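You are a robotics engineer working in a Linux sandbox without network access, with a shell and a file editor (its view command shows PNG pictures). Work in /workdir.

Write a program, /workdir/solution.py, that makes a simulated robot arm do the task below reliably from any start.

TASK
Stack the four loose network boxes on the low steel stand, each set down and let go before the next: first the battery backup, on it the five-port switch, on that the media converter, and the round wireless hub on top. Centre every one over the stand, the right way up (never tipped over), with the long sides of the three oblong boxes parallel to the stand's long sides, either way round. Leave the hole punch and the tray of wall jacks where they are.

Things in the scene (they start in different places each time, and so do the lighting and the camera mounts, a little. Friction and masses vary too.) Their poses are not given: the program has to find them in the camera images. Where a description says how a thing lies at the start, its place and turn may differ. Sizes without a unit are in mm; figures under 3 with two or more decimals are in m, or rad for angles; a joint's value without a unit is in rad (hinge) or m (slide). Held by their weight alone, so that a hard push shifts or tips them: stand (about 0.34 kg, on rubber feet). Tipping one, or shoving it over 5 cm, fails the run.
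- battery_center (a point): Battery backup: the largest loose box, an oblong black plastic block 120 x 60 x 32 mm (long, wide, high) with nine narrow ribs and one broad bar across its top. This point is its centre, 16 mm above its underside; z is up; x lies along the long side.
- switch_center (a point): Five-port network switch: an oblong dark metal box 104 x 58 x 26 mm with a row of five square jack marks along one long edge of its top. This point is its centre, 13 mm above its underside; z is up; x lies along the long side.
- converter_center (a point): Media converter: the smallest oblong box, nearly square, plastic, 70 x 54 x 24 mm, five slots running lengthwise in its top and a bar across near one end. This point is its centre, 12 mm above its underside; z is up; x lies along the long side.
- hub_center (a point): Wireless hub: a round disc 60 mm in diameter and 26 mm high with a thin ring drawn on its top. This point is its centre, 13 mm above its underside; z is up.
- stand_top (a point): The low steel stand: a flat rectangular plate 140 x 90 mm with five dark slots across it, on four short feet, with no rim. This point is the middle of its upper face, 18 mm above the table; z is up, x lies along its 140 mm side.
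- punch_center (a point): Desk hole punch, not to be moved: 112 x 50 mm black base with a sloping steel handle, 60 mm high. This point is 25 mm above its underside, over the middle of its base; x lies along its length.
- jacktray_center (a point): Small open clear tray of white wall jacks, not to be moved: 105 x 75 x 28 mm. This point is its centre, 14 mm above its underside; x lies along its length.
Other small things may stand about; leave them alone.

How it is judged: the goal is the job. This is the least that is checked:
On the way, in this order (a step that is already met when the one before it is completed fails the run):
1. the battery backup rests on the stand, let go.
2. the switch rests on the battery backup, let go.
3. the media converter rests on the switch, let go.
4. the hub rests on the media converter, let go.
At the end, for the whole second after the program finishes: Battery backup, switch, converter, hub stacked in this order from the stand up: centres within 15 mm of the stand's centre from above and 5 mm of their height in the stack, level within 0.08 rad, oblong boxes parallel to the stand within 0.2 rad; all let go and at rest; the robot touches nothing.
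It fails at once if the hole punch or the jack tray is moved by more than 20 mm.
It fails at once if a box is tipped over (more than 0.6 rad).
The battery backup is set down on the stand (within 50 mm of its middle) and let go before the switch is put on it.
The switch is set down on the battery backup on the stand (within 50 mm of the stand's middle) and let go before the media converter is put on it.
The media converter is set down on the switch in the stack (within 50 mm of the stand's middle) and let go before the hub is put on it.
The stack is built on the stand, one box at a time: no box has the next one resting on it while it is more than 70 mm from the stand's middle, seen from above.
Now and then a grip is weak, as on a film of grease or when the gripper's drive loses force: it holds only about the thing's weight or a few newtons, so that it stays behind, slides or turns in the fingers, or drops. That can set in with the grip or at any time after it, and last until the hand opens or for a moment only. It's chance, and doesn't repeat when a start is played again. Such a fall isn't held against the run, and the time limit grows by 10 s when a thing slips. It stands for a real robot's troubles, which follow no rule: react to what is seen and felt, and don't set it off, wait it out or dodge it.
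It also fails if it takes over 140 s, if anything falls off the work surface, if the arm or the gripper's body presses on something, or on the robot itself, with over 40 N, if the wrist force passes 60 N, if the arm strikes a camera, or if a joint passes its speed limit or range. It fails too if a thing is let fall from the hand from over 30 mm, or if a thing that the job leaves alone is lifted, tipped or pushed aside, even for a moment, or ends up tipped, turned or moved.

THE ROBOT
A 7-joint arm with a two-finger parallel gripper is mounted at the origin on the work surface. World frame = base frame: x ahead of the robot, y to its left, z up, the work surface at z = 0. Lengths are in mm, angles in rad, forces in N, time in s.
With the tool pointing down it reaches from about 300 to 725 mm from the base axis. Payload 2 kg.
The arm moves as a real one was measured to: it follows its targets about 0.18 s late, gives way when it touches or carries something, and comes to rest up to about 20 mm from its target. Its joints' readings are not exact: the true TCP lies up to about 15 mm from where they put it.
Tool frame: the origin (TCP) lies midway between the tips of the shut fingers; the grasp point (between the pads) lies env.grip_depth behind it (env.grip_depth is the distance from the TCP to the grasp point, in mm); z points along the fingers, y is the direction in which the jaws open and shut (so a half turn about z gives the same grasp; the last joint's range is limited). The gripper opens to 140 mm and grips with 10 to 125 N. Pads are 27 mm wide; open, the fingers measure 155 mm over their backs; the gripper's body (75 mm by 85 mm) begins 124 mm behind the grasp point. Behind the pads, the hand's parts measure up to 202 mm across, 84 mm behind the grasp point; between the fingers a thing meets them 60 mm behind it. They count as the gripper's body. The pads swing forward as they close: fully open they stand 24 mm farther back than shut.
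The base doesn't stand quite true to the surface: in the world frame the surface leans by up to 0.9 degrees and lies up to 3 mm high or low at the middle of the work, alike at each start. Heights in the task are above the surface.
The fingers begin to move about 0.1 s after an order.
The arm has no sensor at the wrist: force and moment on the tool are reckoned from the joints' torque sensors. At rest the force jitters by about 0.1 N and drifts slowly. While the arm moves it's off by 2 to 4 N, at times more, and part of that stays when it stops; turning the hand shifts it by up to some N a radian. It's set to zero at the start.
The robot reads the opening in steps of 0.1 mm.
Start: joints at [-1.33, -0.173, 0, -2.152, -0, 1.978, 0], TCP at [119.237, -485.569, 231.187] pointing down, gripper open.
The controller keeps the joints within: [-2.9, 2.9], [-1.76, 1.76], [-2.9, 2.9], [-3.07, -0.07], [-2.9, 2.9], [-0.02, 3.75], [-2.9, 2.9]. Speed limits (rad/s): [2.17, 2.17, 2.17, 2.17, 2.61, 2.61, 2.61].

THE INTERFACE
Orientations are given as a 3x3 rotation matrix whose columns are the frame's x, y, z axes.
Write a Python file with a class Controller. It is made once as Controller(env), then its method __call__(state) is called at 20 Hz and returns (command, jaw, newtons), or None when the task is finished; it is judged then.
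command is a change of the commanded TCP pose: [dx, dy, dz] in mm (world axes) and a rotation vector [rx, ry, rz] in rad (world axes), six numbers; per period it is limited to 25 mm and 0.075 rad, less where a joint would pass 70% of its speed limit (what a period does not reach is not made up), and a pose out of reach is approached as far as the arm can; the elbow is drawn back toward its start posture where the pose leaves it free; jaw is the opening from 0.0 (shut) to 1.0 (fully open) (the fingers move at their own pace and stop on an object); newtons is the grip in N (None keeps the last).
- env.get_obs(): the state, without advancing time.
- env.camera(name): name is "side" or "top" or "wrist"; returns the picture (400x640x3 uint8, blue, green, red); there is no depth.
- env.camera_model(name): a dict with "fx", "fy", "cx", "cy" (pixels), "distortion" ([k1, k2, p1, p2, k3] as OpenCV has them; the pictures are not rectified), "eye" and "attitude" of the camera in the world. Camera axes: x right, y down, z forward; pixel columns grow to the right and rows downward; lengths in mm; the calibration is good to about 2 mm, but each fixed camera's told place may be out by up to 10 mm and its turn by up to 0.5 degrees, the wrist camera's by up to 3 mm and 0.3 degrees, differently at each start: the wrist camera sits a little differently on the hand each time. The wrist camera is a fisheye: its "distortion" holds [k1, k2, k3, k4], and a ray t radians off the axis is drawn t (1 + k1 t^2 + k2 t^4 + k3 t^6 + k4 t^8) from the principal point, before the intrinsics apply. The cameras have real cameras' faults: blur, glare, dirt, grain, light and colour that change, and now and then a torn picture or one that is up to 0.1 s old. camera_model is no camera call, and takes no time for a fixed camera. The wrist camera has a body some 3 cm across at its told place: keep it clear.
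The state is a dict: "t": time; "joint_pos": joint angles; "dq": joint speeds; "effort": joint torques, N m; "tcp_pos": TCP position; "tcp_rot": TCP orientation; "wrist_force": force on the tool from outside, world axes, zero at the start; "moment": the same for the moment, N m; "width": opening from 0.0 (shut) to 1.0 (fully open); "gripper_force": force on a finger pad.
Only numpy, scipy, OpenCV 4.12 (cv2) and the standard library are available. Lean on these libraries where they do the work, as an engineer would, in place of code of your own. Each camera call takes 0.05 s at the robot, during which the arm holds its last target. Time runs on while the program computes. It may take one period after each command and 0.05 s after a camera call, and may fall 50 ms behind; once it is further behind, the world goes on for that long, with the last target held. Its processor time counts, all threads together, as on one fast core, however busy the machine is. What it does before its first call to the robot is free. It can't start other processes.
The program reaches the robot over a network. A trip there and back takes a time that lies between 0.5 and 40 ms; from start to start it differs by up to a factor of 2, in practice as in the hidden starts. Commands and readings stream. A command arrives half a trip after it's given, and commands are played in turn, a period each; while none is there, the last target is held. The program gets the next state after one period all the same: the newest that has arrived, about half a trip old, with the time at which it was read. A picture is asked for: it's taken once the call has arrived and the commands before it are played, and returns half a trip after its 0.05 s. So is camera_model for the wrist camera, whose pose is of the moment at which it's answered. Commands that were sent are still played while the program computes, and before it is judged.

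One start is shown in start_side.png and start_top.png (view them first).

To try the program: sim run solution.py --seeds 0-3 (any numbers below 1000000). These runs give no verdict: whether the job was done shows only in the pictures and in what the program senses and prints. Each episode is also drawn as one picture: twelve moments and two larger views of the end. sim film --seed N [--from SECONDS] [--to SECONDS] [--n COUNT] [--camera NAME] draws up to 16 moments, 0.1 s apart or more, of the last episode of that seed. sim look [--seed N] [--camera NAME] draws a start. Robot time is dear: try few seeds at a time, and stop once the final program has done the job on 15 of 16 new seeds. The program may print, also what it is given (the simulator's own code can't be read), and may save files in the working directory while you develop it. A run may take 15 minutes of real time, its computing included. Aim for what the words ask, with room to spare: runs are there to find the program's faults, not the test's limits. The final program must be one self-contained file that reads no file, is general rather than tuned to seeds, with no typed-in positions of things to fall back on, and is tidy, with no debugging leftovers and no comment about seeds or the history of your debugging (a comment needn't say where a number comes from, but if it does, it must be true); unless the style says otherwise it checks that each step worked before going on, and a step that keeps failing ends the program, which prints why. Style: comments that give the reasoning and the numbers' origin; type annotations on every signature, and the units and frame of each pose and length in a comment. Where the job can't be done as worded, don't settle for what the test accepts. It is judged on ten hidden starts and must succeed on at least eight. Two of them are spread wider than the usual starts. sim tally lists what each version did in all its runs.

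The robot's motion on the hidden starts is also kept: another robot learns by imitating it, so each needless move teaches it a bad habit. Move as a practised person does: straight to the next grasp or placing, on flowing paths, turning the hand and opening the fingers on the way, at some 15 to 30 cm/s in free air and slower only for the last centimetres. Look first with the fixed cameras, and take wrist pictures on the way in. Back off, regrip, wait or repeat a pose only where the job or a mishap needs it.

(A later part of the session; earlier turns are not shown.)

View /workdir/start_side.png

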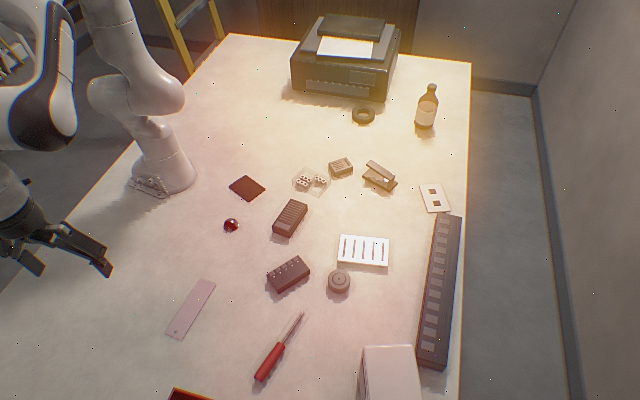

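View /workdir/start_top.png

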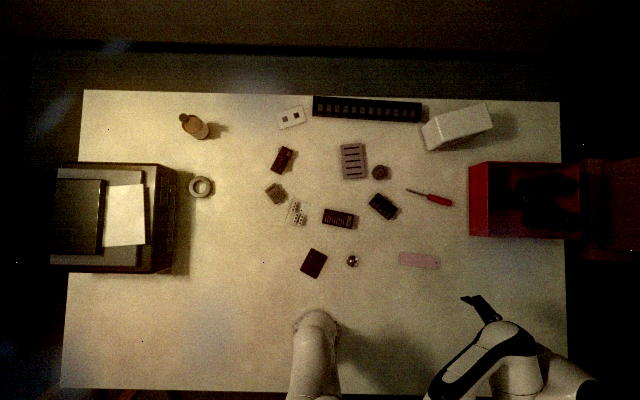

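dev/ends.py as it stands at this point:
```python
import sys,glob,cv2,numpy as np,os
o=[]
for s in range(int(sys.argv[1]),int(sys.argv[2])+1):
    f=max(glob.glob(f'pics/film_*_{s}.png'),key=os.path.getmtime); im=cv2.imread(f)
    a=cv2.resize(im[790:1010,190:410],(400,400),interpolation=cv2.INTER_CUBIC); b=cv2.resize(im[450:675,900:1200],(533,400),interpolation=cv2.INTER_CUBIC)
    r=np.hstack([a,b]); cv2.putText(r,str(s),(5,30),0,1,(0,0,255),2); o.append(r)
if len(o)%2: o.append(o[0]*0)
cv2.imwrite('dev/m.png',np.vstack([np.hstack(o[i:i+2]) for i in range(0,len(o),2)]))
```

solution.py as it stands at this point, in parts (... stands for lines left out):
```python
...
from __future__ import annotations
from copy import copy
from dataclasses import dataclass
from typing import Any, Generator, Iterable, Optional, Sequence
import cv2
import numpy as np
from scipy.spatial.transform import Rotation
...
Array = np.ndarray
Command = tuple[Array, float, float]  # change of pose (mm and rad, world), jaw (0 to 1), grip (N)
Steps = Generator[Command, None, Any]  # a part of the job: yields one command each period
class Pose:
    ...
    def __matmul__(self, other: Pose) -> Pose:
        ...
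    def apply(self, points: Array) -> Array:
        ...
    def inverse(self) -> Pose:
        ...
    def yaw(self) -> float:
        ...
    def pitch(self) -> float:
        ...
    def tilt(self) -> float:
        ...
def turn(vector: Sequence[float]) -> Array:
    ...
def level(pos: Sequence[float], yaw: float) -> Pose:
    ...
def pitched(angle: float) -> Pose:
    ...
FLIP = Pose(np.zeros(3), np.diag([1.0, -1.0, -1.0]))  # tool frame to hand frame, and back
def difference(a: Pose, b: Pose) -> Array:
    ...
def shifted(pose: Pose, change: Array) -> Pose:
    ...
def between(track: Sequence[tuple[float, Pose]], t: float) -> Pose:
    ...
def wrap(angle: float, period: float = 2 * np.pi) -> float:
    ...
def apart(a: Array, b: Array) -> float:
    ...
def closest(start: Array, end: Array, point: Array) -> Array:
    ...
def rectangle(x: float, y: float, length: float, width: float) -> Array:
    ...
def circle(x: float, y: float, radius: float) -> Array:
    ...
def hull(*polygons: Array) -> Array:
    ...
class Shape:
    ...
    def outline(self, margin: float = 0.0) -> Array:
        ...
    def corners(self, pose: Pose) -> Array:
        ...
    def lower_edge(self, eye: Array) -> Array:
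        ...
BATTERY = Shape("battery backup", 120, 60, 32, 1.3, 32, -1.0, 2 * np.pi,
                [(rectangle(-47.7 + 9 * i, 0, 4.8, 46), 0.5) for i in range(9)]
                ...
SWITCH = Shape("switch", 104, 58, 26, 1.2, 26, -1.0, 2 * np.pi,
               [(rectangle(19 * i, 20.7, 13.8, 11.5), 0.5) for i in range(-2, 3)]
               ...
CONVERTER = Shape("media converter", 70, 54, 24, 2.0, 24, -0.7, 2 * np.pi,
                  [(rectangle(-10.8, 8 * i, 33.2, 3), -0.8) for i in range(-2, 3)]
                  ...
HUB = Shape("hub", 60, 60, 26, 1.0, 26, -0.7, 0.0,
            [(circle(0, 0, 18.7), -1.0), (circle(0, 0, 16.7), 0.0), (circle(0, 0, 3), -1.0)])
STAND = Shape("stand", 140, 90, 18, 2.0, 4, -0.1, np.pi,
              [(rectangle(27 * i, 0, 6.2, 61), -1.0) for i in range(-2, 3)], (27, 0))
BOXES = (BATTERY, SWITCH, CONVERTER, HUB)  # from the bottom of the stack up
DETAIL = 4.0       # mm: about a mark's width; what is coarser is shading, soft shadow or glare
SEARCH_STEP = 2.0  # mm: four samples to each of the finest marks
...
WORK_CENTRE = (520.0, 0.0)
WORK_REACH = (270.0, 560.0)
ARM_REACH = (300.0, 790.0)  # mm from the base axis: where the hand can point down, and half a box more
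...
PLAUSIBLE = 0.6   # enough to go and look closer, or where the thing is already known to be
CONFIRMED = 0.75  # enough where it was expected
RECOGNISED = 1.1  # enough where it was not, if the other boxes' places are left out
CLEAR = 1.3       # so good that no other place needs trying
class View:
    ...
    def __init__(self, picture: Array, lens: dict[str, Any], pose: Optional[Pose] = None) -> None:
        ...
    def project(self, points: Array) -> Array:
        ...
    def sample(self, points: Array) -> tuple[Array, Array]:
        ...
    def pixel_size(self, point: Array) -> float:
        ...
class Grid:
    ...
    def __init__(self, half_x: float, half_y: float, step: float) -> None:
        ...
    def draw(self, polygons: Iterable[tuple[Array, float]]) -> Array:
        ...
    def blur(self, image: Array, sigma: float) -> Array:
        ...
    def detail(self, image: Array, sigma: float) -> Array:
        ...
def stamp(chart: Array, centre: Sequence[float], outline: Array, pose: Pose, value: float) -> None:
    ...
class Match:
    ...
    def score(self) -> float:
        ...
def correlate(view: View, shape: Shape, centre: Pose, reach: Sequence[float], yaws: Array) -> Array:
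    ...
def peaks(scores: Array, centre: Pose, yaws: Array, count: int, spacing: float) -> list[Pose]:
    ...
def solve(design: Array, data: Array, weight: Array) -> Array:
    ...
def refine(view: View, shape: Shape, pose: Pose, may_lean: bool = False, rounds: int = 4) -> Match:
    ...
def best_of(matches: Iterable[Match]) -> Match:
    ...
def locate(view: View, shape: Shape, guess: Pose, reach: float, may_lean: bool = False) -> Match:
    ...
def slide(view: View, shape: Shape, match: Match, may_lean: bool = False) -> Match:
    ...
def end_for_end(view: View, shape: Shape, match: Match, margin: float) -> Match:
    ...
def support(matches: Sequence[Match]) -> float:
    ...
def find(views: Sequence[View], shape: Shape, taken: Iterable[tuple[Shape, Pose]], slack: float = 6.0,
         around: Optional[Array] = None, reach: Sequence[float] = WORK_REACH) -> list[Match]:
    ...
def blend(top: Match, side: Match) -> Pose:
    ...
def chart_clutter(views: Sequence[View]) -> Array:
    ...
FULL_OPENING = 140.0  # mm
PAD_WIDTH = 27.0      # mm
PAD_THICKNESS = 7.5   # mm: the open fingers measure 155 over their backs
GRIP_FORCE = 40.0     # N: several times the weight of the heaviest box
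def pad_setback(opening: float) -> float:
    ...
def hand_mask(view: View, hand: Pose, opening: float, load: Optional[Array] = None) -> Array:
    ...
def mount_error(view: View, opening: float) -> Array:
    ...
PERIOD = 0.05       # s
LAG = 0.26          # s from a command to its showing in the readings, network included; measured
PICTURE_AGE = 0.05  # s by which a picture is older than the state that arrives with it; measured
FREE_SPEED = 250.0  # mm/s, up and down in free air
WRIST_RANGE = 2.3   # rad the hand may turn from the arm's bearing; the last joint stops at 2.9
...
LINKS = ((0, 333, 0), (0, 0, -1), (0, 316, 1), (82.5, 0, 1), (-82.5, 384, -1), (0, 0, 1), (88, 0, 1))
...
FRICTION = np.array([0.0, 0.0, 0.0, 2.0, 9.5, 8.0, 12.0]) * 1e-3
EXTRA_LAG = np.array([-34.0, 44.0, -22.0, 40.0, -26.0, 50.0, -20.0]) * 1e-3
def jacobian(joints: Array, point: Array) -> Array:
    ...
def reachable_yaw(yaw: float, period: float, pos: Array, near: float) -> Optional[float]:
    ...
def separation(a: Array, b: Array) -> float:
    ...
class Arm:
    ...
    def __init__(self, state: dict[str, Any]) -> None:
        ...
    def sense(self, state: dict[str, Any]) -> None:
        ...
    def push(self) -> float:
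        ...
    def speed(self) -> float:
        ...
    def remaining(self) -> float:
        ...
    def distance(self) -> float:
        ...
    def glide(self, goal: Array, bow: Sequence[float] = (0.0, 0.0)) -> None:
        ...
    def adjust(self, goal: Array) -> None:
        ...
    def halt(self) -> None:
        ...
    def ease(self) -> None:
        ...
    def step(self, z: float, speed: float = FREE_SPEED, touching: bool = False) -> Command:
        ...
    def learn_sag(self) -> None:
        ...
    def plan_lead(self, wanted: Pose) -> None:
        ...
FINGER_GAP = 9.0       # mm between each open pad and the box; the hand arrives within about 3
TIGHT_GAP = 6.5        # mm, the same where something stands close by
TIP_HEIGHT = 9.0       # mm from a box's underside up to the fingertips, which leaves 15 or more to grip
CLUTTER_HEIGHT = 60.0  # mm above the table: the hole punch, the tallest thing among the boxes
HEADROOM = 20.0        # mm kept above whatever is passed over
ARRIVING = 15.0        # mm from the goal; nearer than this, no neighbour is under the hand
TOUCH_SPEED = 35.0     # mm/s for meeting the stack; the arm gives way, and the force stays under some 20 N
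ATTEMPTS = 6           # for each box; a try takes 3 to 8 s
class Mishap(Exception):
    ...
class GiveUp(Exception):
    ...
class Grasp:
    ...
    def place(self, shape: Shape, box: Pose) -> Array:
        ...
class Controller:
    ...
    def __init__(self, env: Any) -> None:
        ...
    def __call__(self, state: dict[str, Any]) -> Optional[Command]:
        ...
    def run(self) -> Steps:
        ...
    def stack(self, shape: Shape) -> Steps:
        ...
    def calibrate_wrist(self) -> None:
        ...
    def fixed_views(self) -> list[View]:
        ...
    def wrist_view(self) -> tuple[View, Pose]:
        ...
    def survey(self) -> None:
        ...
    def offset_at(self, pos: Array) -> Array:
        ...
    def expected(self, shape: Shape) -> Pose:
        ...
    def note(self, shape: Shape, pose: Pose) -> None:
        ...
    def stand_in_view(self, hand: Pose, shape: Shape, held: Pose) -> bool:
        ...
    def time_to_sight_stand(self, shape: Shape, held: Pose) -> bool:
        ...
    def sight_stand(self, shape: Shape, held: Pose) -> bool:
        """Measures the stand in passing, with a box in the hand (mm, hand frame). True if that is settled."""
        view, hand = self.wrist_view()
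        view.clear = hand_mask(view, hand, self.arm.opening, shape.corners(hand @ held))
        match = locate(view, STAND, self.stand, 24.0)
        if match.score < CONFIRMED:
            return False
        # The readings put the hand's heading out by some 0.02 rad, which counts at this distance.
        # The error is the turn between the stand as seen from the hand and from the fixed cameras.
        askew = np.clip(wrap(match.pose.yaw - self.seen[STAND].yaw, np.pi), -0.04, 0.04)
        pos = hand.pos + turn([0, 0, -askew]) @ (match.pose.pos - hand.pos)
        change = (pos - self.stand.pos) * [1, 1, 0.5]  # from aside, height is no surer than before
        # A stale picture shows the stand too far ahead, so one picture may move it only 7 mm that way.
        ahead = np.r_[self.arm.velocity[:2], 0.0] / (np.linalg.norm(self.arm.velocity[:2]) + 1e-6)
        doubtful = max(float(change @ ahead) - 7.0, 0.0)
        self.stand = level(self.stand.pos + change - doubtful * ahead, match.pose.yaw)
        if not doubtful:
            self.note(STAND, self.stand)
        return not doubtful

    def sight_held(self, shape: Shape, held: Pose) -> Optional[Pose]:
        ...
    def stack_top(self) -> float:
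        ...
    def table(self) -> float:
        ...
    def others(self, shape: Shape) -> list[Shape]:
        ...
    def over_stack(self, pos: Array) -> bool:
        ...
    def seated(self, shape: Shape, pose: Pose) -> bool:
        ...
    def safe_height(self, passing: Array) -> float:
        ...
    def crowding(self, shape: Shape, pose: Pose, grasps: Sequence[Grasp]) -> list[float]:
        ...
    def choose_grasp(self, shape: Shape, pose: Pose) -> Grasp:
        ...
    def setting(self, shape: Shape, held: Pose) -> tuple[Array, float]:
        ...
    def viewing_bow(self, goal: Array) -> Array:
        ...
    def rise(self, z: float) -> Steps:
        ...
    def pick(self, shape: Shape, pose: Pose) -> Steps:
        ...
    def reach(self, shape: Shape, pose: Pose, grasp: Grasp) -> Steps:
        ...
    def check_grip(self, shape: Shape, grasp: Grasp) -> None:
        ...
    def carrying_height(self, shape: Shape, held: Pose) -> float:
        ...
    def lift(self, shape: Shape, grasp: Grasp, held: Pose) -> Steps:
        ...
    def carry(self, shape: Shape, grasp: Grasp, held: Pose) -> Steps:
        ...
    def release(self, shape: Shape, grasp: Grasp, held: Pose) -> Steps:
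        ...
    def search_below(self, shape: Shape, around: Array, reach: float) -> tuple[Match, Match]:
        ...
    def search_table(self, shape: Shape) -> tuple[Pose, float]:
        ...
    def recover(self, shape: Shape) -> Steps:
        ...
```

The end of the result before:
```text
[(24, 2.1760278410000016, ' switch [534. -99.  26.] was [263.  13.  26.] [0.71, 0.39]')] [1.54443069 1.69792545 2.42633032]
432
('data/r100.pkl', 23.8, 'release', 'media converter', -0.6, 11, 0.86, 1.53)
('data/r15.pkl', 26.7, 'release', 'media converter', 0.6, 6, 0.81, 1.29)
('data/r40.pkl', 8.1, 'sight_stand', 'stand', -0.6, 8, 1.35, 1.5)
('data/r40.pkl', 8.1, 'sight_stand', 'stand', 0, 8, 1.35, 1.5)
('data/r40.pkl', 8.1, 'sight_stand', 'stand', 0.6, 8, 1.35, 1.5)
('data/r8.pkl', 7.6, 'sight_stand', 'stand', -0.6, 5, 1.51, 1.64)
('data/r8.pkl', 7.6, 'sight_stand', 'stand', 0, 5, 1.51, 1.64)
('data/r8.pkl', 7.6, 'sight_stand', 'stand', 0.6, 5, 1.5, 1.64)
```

```bash
cd /workdir && cat > dev/b9.py <<'E'
import sys,pickle,glob; sys.path.insert(0,'.')
from solution import *
np.set_printoptions(precision=1,suppress=True)
for f in sorted(glob.glob('data/r*.pkl')):
    L=pickle.load(open(f,'rb'))
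    for t,fn,n,pic,cam,g,p,sc,clear,v in L['fits']:
        if fn=='sight_stand' and clear.shape==(400,640):
            V=View(pic,L['lens'],Pose(*cam)); V.clear=clear.astype('f4'); P=refine(V,STAND,refine(V,STAND,Pose(*p),rounds=8).pose,rounds=8).pose
            A=[locate(V,STAND,G,24) for G in(Pose(*g),Pose(*p))]; B=[refine(V,STAND,a.pose) for a in A]
            print(f,[(round(apart(a.pose.pos,P.pos),1),round(a.score,2)) for a in A+B])
E
OMP_NUM_THREADS=1 python3 dev/b9.py
```

```text
data/r1.pkl [(0.1, 1.61), (0.2, 1.6), (0.1, 1.6), (0.2, 1.6)]
data/r1.pkl [(0.3, 1.64), (0.2, 1.62), (0.1, 1.62), (0.0, 1.62)]
data/r102.pkl [(0.3, 1.46), (0.3, 1.47), (0.0, 1.46), (0.2, 1.47)]
data/r102.pkl [(1.7, 1.6), (2.0, 1.6), (0.2, 1.64), (0.3, 1.64)]
data/r103.pkl [(0.3, 1.66), (0.1, 1.66), (0.1, 1.66), (0.0, 1.67)]
data/r15.pkl [(3.6, 1.47), (3.5, 1.48), (0.9, 1.59), (0.9, 1.59)]
data/r20.pkl [(0.1, 1.53), (0.2, 1.54), (0.0, 1.54), (0.2, 1.54)]
data/r202.pkl [(0.2, 1.66), (0.6, 1.64), (0.1, 1.65), (0.2, 1.65)]
data/r21.pkl [(0.1, 1.41), (0.1, 1.42), (0.1, 1.42), (0.0, 1.41)]
data/r23.pkl [(1.3, 1.53), (3.0, 1.46), (0.3, 1.58), (0.8, 1.57)]
data/r24.pkl [(0.7, 1.57), (0.7, 1.57), (0.0, 1.58), (0.0, 1.58)]
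data/r3.pkl [(0.1, 1.51), (0.0, 1.52), (0.1, 1.52), (0.1, 1.52)]
data/r40.pkl [(2.4, 1.5), (5.6, 1.35), (0.8, 1.62), (2.9, 1.53)]
data/r40.pkl [(4.9, 1.38), (5.2, 1.34), (2.0, 1.51), (2.4, 1.5)]
data/r6.pkl [(0.3, 1.63), (0.1, 1.61), (0.1, 1.61), (0.1, 1.61)]
data/r6.pkl [(0.4, 1.66), (0.1, 1.65), (0.2, 1.65), (0.1, 1.65)]
data/r8.pkl [(5.4, 1.45), (5.1, 1.51), (2.0, 1.62), (1.5, 1.63)]
data/r9.pkl [(0.5, 1.69), (0.5, 1.7), (0.3, 1.7), (0.3, 1.7)]
data/r9.pkl [(0.5, 1.7), (1.8, 1.67), (0.2, 1.71), (0.8, 1.7)]
```

```bash
cd /workdir && python3 - <<'E'
s=open('solution.py').read()
a='''        match = locate(view, STAND, self.stand, 24.0)
'''
b='''        # From aside, distance and height trade off against each other, and the fit needs more rounds.
        match = refine(view, STAND, locate(view, STAND, self.stand, 24.0).pose, rounds=6)
'''
assert a in s; open('solution.py','w').write(s.replace(a,b))
E
sed -i 's/im\[790:1010,190:410\],(400,400)/im[830:970,225:365],(400,400)/' dev/ends.py
sim run solution.py --seeds 300-307 | grep -v drawn; python3 dev/ends.py 300 307
```

View /workdir/dev/m.png

```text
seed 300: ran (33.26 s, 1.97 s of it while the program computed)
  peaks (forces smoothed over 0.04 s; joint_speed as a share of its limit): {'wrist_N': 11.64, 'joint_speed': 0.58}
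  printed:
    10.1 s: the battery backup is on the stack, 1 mm from its middle as measured.
    18.0 s: the switch is on the stack, 2 mm from its middle as measured.
    24.2 s: the media converter is on the stack, 0 mm from its middle as measured.
    31.3 s: the hub is on the stack, 1 mm from its middle as measured.
    All four boxes are stacked.
seed 301: ran (33.29 s, 1.52 s of it while the program computed)
  peaks (forces smoothed over 0.04 s; joint_speed as a share of its limit): {'wrist_N': 10.13, 'joint_speed': 0.58}
  printed:
    8.5 s: the battery backup is on the stack, 3 mm from its middle as measured.
    16.0 s: the switch is on the stack, 1 mm from its middle as measured.
    25.4 s: the media converter is on the stack, 0 mm from its middle as measured.
    31.4 s: the hub is on the stack, 1 mm from its middle as measured.
    All four boxes are stacked.
seed 302: ran (33.17 s, 2.11 s of it while the program computed)
  peaks (forces smoothed over 0.04 s; joint_speed as a share of its limit): {'wrist_N': 9.51, 'joint_speed': 0.55}
  printed:
    11.4 s: the battery backup is on the stack, 2 mm from its middle as measured.
    19.5 s: the switch is on the stack, 2 mm from its middle as measured.
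    26.0 s: the media converter is on the stack, 3 mm from its middle as measured.
    31.2 s: the hub is on the stack, 4 mm from its middle as measured.
    All four boxes are stacked.
seed 303: ran (35.94 s, 3.23 s of it while the program computed)
  peaks (forces smoothed over 0.04 s; joint_speed as a share of its limit): {'wrist_N': 9.56, 'joint_speed': 0.59}
  printed:
    12.0 s: the battery backup is on the stack, 3 mm from its middle as measured.
    19.9 s: the switch is on the stack, 1 mm from its middle as measured.
    28.7 s: the media converter is on the stack, 3 mm from its middle as measured.
    34.0 s: the hub is on the stack, 4 mm from its middle as measured.
    All four boxes are stacked.
seed 304: ran (29.18 s, 2.42 s of it while the program computed)
  peaks (forces smoothed over 0.04 s; joint_speed as a share of its limit): {'wrist_N': 10.26, 'joint_speed': 0.59}
  printed:
    11.7 s: the battery backup is on the stack, 1 mm from its middle as measured.
    17.0 s: the switch is on the stack, 2 mm from its middle as measured.
    22.0 s: the media converter is on the stack, 2 mm from its middle as measured.
    27.3 s: the hub is on the stack, 2 mm from its middle as measured.
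    All four boxes are stacked.
seed 305: ran (32.83 s, 2.18 s of it while the program computed)
  peaks (forces smoothed over 0.04 s; joint_speed as a share of its limit): {'wrist_N': 10.54, 'joint_speed': 0.42}
  printed:
    10.7 s: the battery backup is on the stack, 1 mm from its middle as measured.
    19.6 s: the switch is on the stack, 0 mm from its middle as measured.
    25.2 s: the media converter is on the stack, 2 mm from its middle as measured.
    30.9 s: the hub is on the stack, 5 mm from its middle as measured.
    All four boxes are stacked.
seed 306: ran (31.85 s, 2.23 s of it while the program computed)
  peaks (forces smoothed over 0.04 s; joint_speed as a share of its limit): {'wrist_N': 8.79, 'joint_speed': 0.6}
  printed:
    11.0 s: the battery backup is on the stack, 1 mm from its middle as measured.
    17.4 s: the switch is on the stack, 1 mm from its middle as measured.
    24.4 s: the media converter is on the stack, 1 mm from its middle as measured.
    29.9 s: the hub is on the stack, 2 mm from its middle as measured.
    All four boxes are stacked.
seed 307: ran (36.54 s, 2.6 s of it while the program computed)
  peaks (forces smoothed over 0.04 s; joint_speed as a share of its limit): {'wrist_N': 11.06, 'joint_speed': 0.57}
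  printed:
    12.3 s: the battery backup is on the stack, 4 mm from its middle as measured.
    22.4 s: the switch is on the stack, 3 mm from its middle as measured.
    27.7 s: the media converter is on the stack, 2 mm from its middle as measured.
    34.6 s: the hub is on the stack, 1 mm from its middle as measured.
    All four boxes are stacked.
8 run
```

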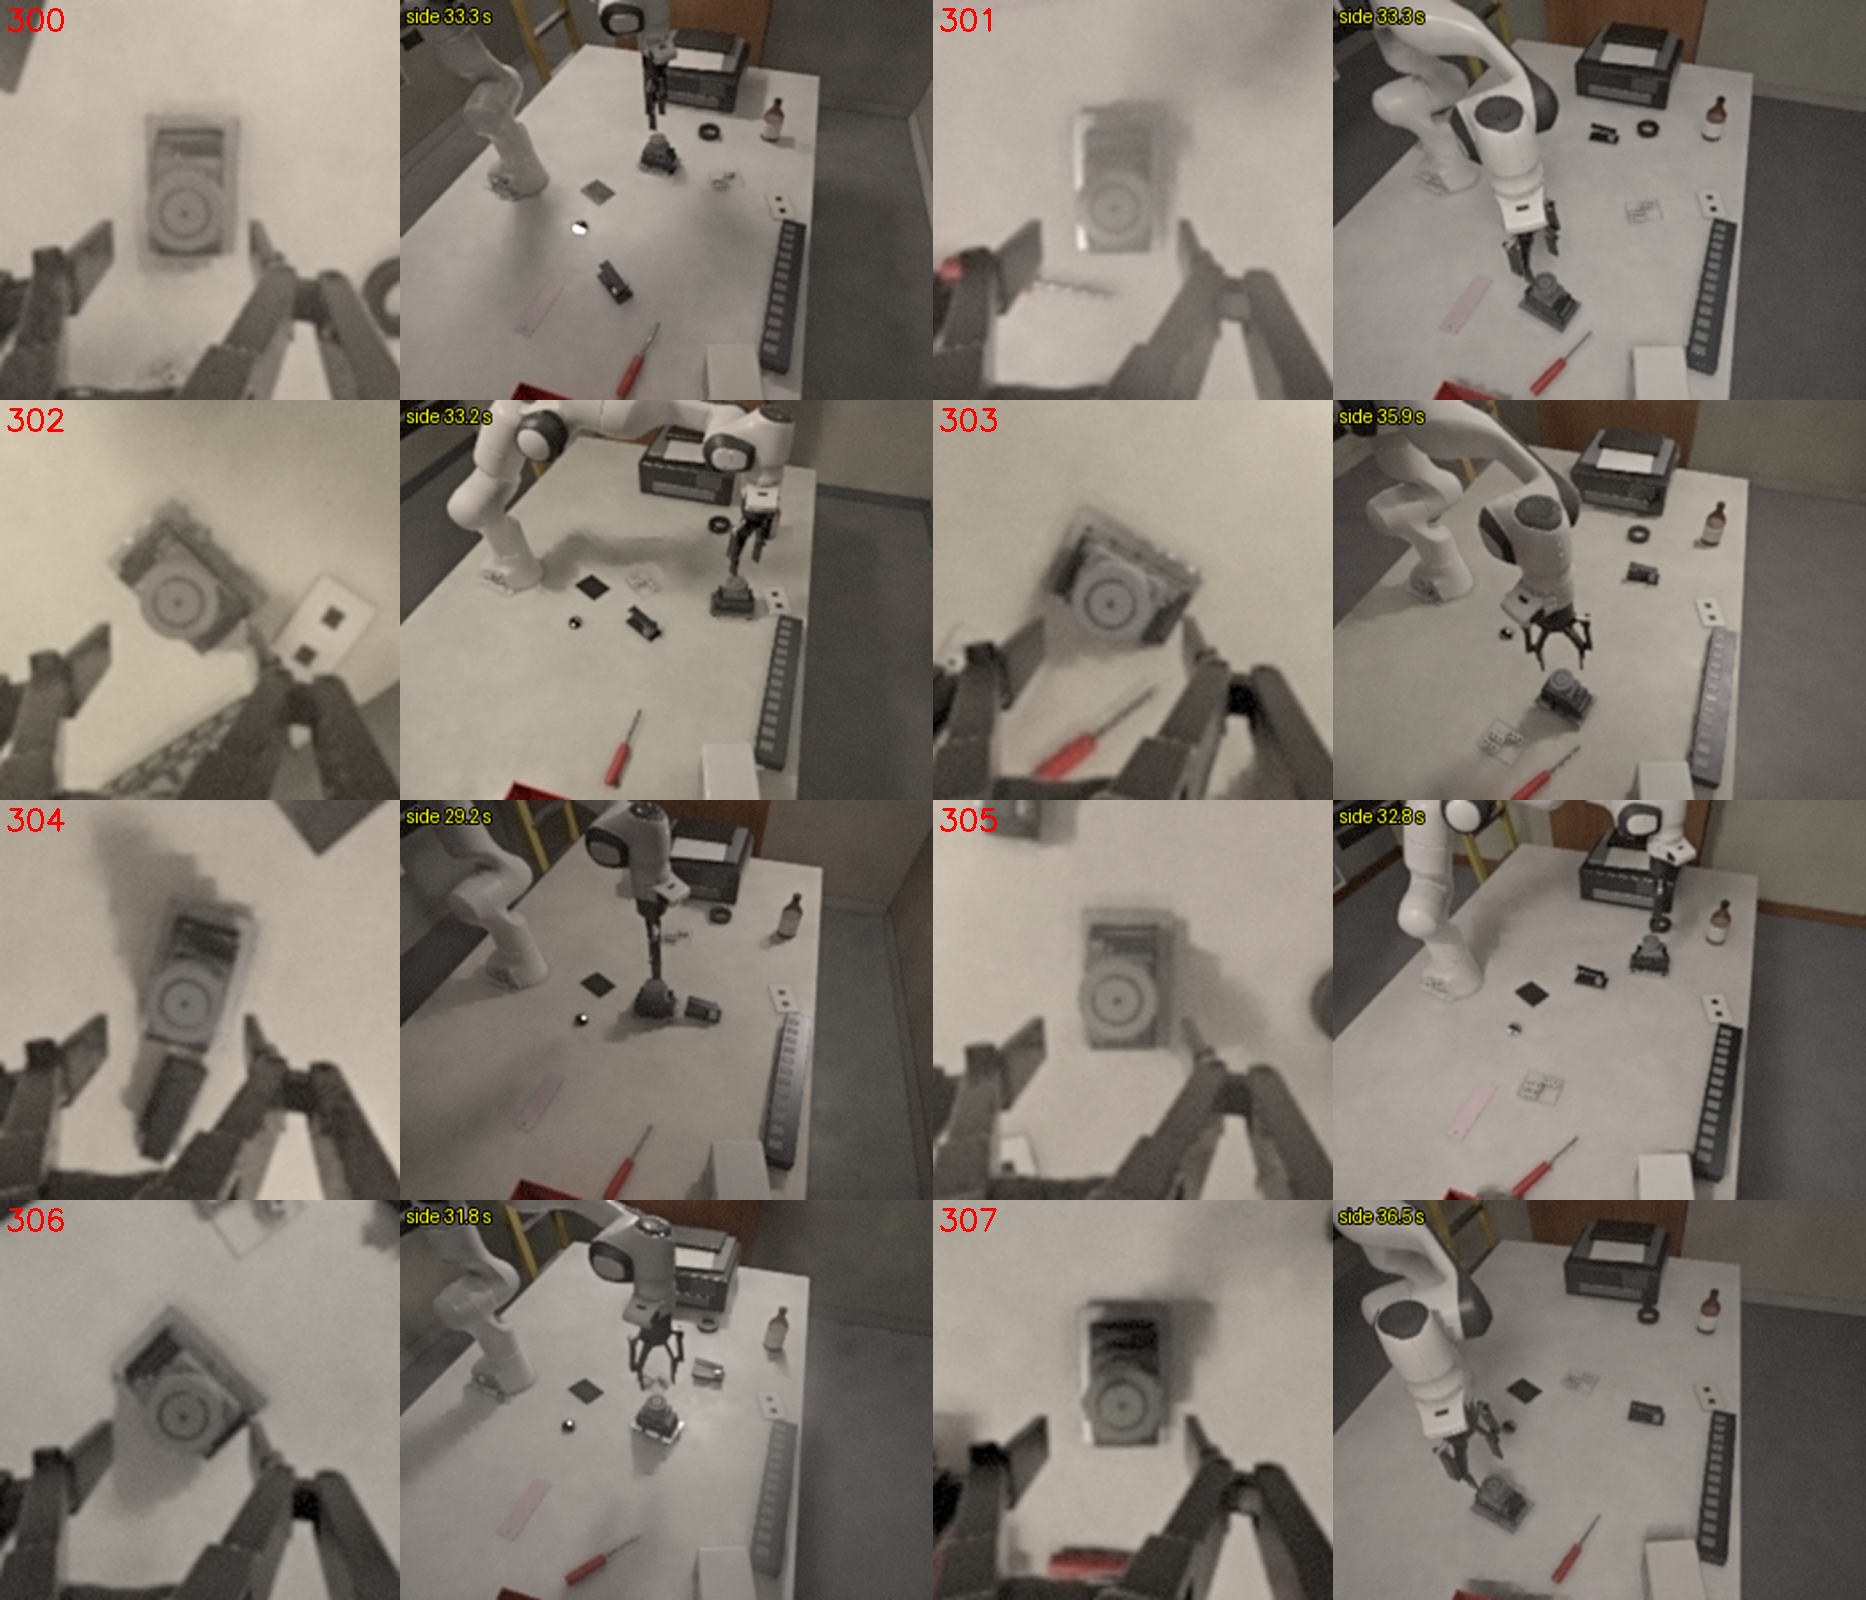

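```bash
cd /workdir && sim film --seed 307 --from 12.3 --to 15 --n 4 --camera wrist; sim film --seed 307 --from 14.5 --to 17 --n 4 --camera top; ls -t pics | head -3; python3 - <<'E'
import cv2,glob,os,numpy as np
a,b=[cv2.imread(f) for f in sorted(glob.glob('pics/part_*_307.png'),key=os.path.getmtime)[-2:]]; print(a.shape,b.shape)
cv2.imwrite('dev/m2.png',np.vstack([a,b]))
E
sim run solution.py --seeds 308-315 | grep -v drawn; python3 dev/ends.py 308 315
```

View /workdir/dev/m2.png

View /workdir/dev/m.png

```text
picture: /workdir/pics/part_1_307.png
picture: /workdir/pics/part_2_307.png
part_2_307.png
part_1_307.png
film_101_307.png
(900, 1200, 3) (900, 1200, 3)
seed 308: ran (35.31 s, 2.32 s of it while the program computed)
  peaks (forces smoothed over 0.04 s; joint_speed as a share of its limit): {'wrist_N': 9.29, 'joint_speed': 0.57}
  printed:
    7.2 s: the battery backup slipped from the fingers.
    7.8 s: the battery backup is not in its place yet.
    13.2 s: the battery backup is on the stack, 1 mm from its middle as measured.
    18.2 s: the switch is on the stack, 1 mm from its middle as measured.
    24.8 s: the media converter is on the stack, 1 mm from its middle as measured.
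    28.2 s: the grip on the hub is slack; taking it again.
    28.2 s: the hub slipped from the fingers.
    28.7 s: the hub is not in its place yet.
    33.4 s: the hub is on the stack, 1 mm from its middle as measured.
    All four boxes are stacked.
seed 309: ran (34.41 s, 1.99 s of it while the program computed)
  peaks (forces smoothed over 0.04 s; joint_speed as a share of its limit): {'wrist_N': 11.24, 'joint_speed': 0.45}
  printed:
    11.5 s: the battery backup is on the stack, 1 mm from its middle as measured.
    17.6 s: the switch is on the stack, 1 mm from its middle as measured.
    21.4 s: the media converter slipped from the fingers.
    22.0 s: the media converter is not in its place yet.
    27.3 s: the media converter is on the stack, 0 mm from its middle as measured.
    32.5 s: the hub is on the stack, 3 mm from its middle as measured.
    All four boxes are stacked.
seed 310: ran (29.98 s, 1.99 s of it while the program computed)
  peaks (forces smoothed over 0.04 s; joint_speed as a share of its limit): {'wrist_N': 8.41, 'joint_speed': 0.35}
  printed:
    11.8 s: the battery backup is on the stack, 2 mm from its middle as measured.
    18.2 s: the switch is on the stack, 2 mm from its middle as measured.
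    22.8 s: the media converter is on the stack, 4 mm from its middle as measured.
    28.1 s: the hub is on the stack, 4 mm from its middle as measured.
    All four boxes are stacked.
seed 311: ran (32.35 s, 2.29 s of it while the program computed)
  peaks (forces smoothed over 0.04 s; joint_speed as a share of its limit): {'wrist_N': 8.6, 'joint_speed': 0.53}
  printed:
    9.0 s: the battery backup is on the stack, 0 mm from its middle as measured.
    16.5 s: the switch is on the stack, 6 mm from its middle as measured.
    24.9 s: the media converter is on the stack, 3 mm from its middle as measured.
    30.4 s: the hub is on the stack, 4 mm from its middle as measured.
    All four boxes are stacked.
seed 312: ran (34.6 s, 2.68 s of it while the program computed)
  peaks (forces smoothed over 0.04 s; joint_speed as a share of its limit): {'wrist_N': 10.2, 'joint_speed': 0.56}
  printed:
    10.8 s: the battery backup is on the stack, 1 mm from its middle as measured.
    18.4 s: the switch is on the stack, 0 mm from its middle as measured.
    24.4 s: the media converter is on the stack, 4 mm from its middle as measured.
    32.7 s: the hub is on the stack, 1 mm from its middle as measured.
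    All four boxes are stacked.
seed 313: ran (31.57 s, 1.97 s of it while the program computed)
  peaks (forces smoothed over 0.04 s; joint_speed as a share of its limit): {'wrist_N': 10.54, 'joint_speed': 0.57}
  printed:
    11.7 s: the battery backup is on the stack, 2 mm from its middle as measured.
    18.0 s: the switch is on the stack, 1 mm from its middle as measured.
    24.8 s: the media converter is on the stack, 1 mm from its middle as measured.
    29.7 s: the hub is on the stack, 3 mm from its middle as measured.
    All four boxes are stacked.
seed 314: ran (29.77 s, 2.08 s of it while the program computed)
  peaks (forces smoothed over 0.04 s; joint_speed as a share of its limit): {'wrist_N': 9.25, 'joint_speed': 0.57}
  printed:
    10.9 s: the battery backup is on the stack, 2 mm from its middle as measured.
    16.5 s: the switch is on the stack, 2 mm from its middle as measured.
    22.4 s: the media converter is on the stack, 1 mm from its middle as measured.
    27.9 s: the hub is on the stack, 1 mm from its middle as measured.
    All four boxes are stacked.
seed 315: ran (35.02 s, 2.03 s of it while the program computed)
  peaks (forces smoothed over 0.04 s; joint_speed as a share of its limit): {'wrist_N': 12.5, 'joint_speed': 0.53}
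  printed:
    11.9 s: the battery backup is on the stack, 6 mm from its middle as measured.
    19.8 s: the switch is on the stack, 1 mm from its middle as measured.
    28.0 s: the media converter is on the stack, 1 mm from its middle as measured.
    33.1 s: the hub is on the stack, 1 mm from its middle as measured.
    All four boxes are stacked.
8 run
```

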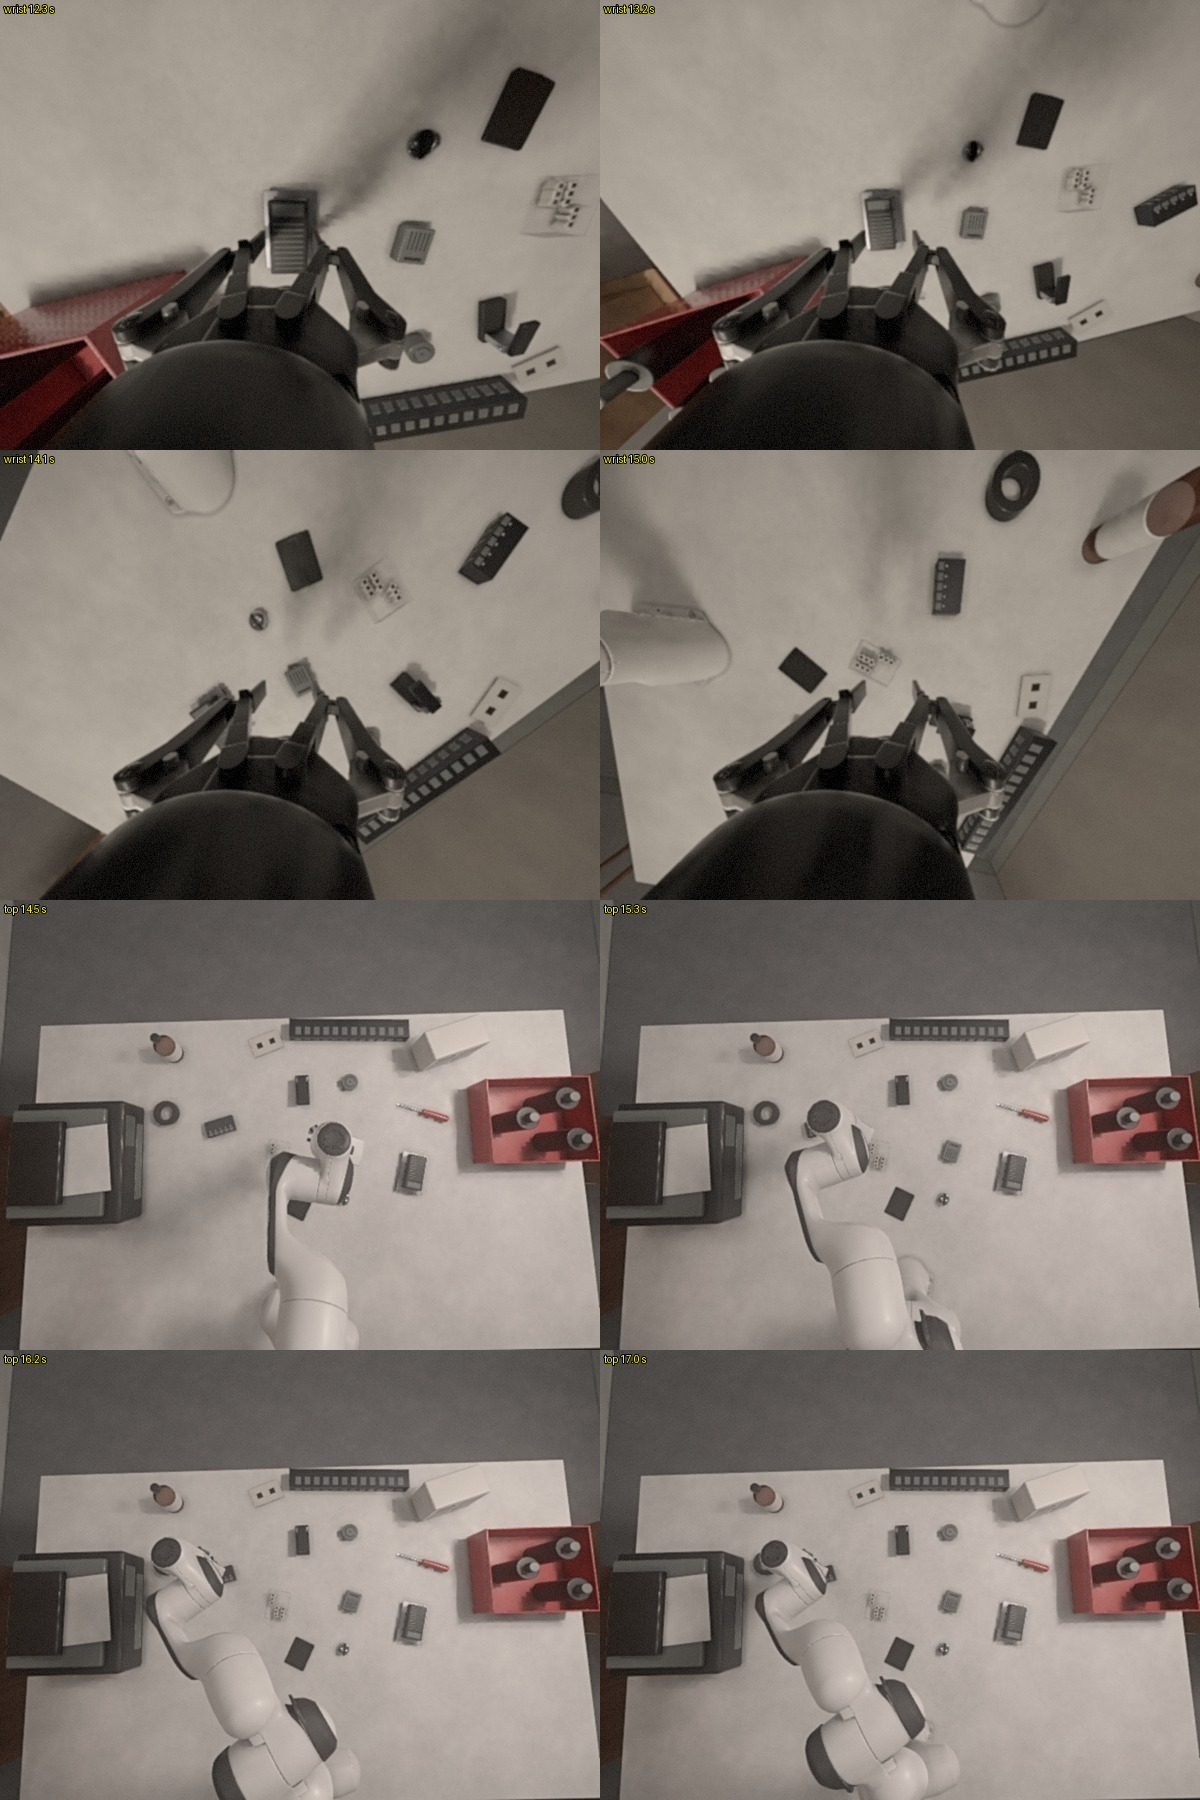

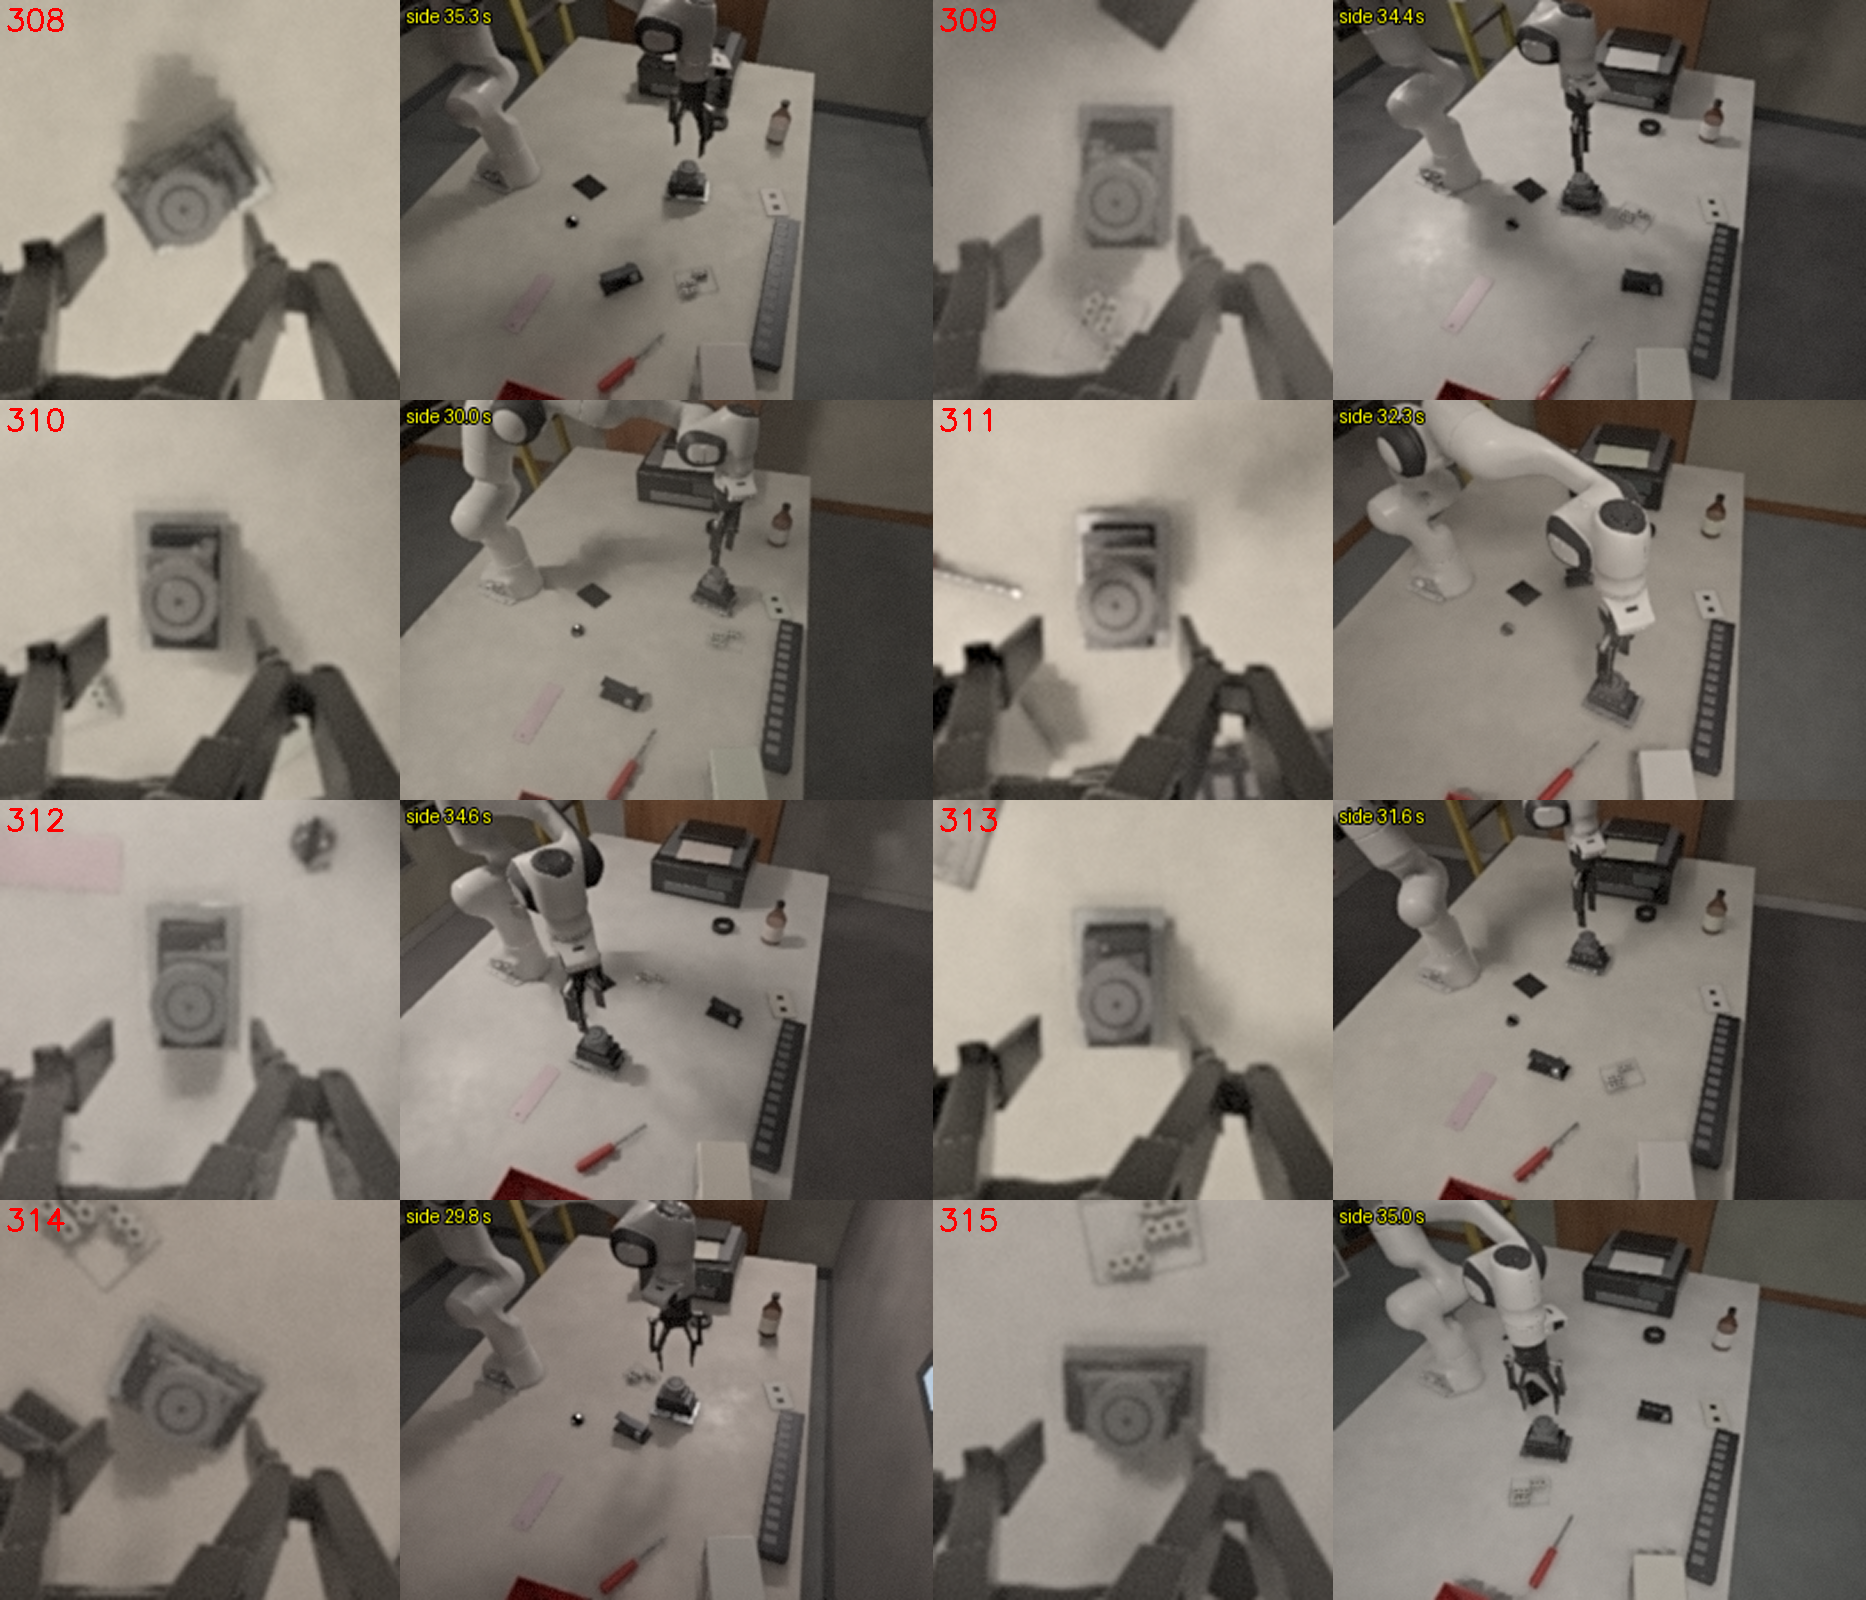

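```bash
cd /workdir && sim tally | tail -12; python3 -m py_compile solution.py && grep -n "^import\|^from" solution.py
```

```text
version 7, dev/run.py: 2 runs, on seeds 2,5; peak wrist force 10 N, highest fall 1 mm, largest shift of a thing to be left alone 0 mm
version 8, dev/run.py: 2 runs, on seeds 7,10; peak wrist force 11 N, highest fall 0 mm, largest shift of a thing to be left alone 0 mm
version 9, dev/run.py: 4 runs, on seeds 6,8-9,15; peak wrist force 11 N, highest fall 0 mm, largest shift of a thing to be left alone 0 mm
version 10, dev/run.py: 6 runs, on seeds 9,20-24; peak wrist force 12 N, highest fall 0 mm, largest shift of a thing to be left alone 0 mm
version 11, dev/run.py: 3 runs, on seeds 9,24,40; peak wrist force 10 N, highest fall 0 mm, largest shift of a thing to be left alone 0 mm
version 12, dev/run.py: 2 runs, on seeds 21-22; peak wrist force 12 N, highest fall 50 mm, largest shift of a thing to be left alone 0 mm
version 13, dev/run.py: 2 runs, on seeds 9,20; peak wrist force 11 N, highest fall 110 mm, largest shift of a thing to be left alone 0 mm
version 14, dev/run.py: 1 runs, on seeds 100; peak wrist force 10 N, highest fall 0 mm, largest shift of a thing to be left alone 0 mm
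version 15, dev/run.py: 3 runs, on seeds 101-103; peak wrist force 10 N, highest fall 0 mm, largest shift of a thing to be left alone 0 mm
version 16, solution.py: 10 runs, on seeds 200-209; peak wrist force 10 N, highest fall 0 mm, largest shift of a thing to be left alone 0 mm
version 17, dev/run.py: 1 runs, on seeds 202; peak wrist force 11 N, highest fall 0 mm, largest shift of a thing to be left alone 0 mm
version 18, solution.py as it stands: 16 runs, on seeds 300-315; peak wrist force 12 N, highest fall 3 mm, largest shift of a thing to be left alone 0 mm
13:from __future__ import annotations
15:from copy import copy
16:from dataclasses import dataclass
17:from typing import Any, Generator, Iterable, Optional, Sequence
19:import cv2
20:import numpy as np
21:from scipy.spatial.transform import Rotation
```

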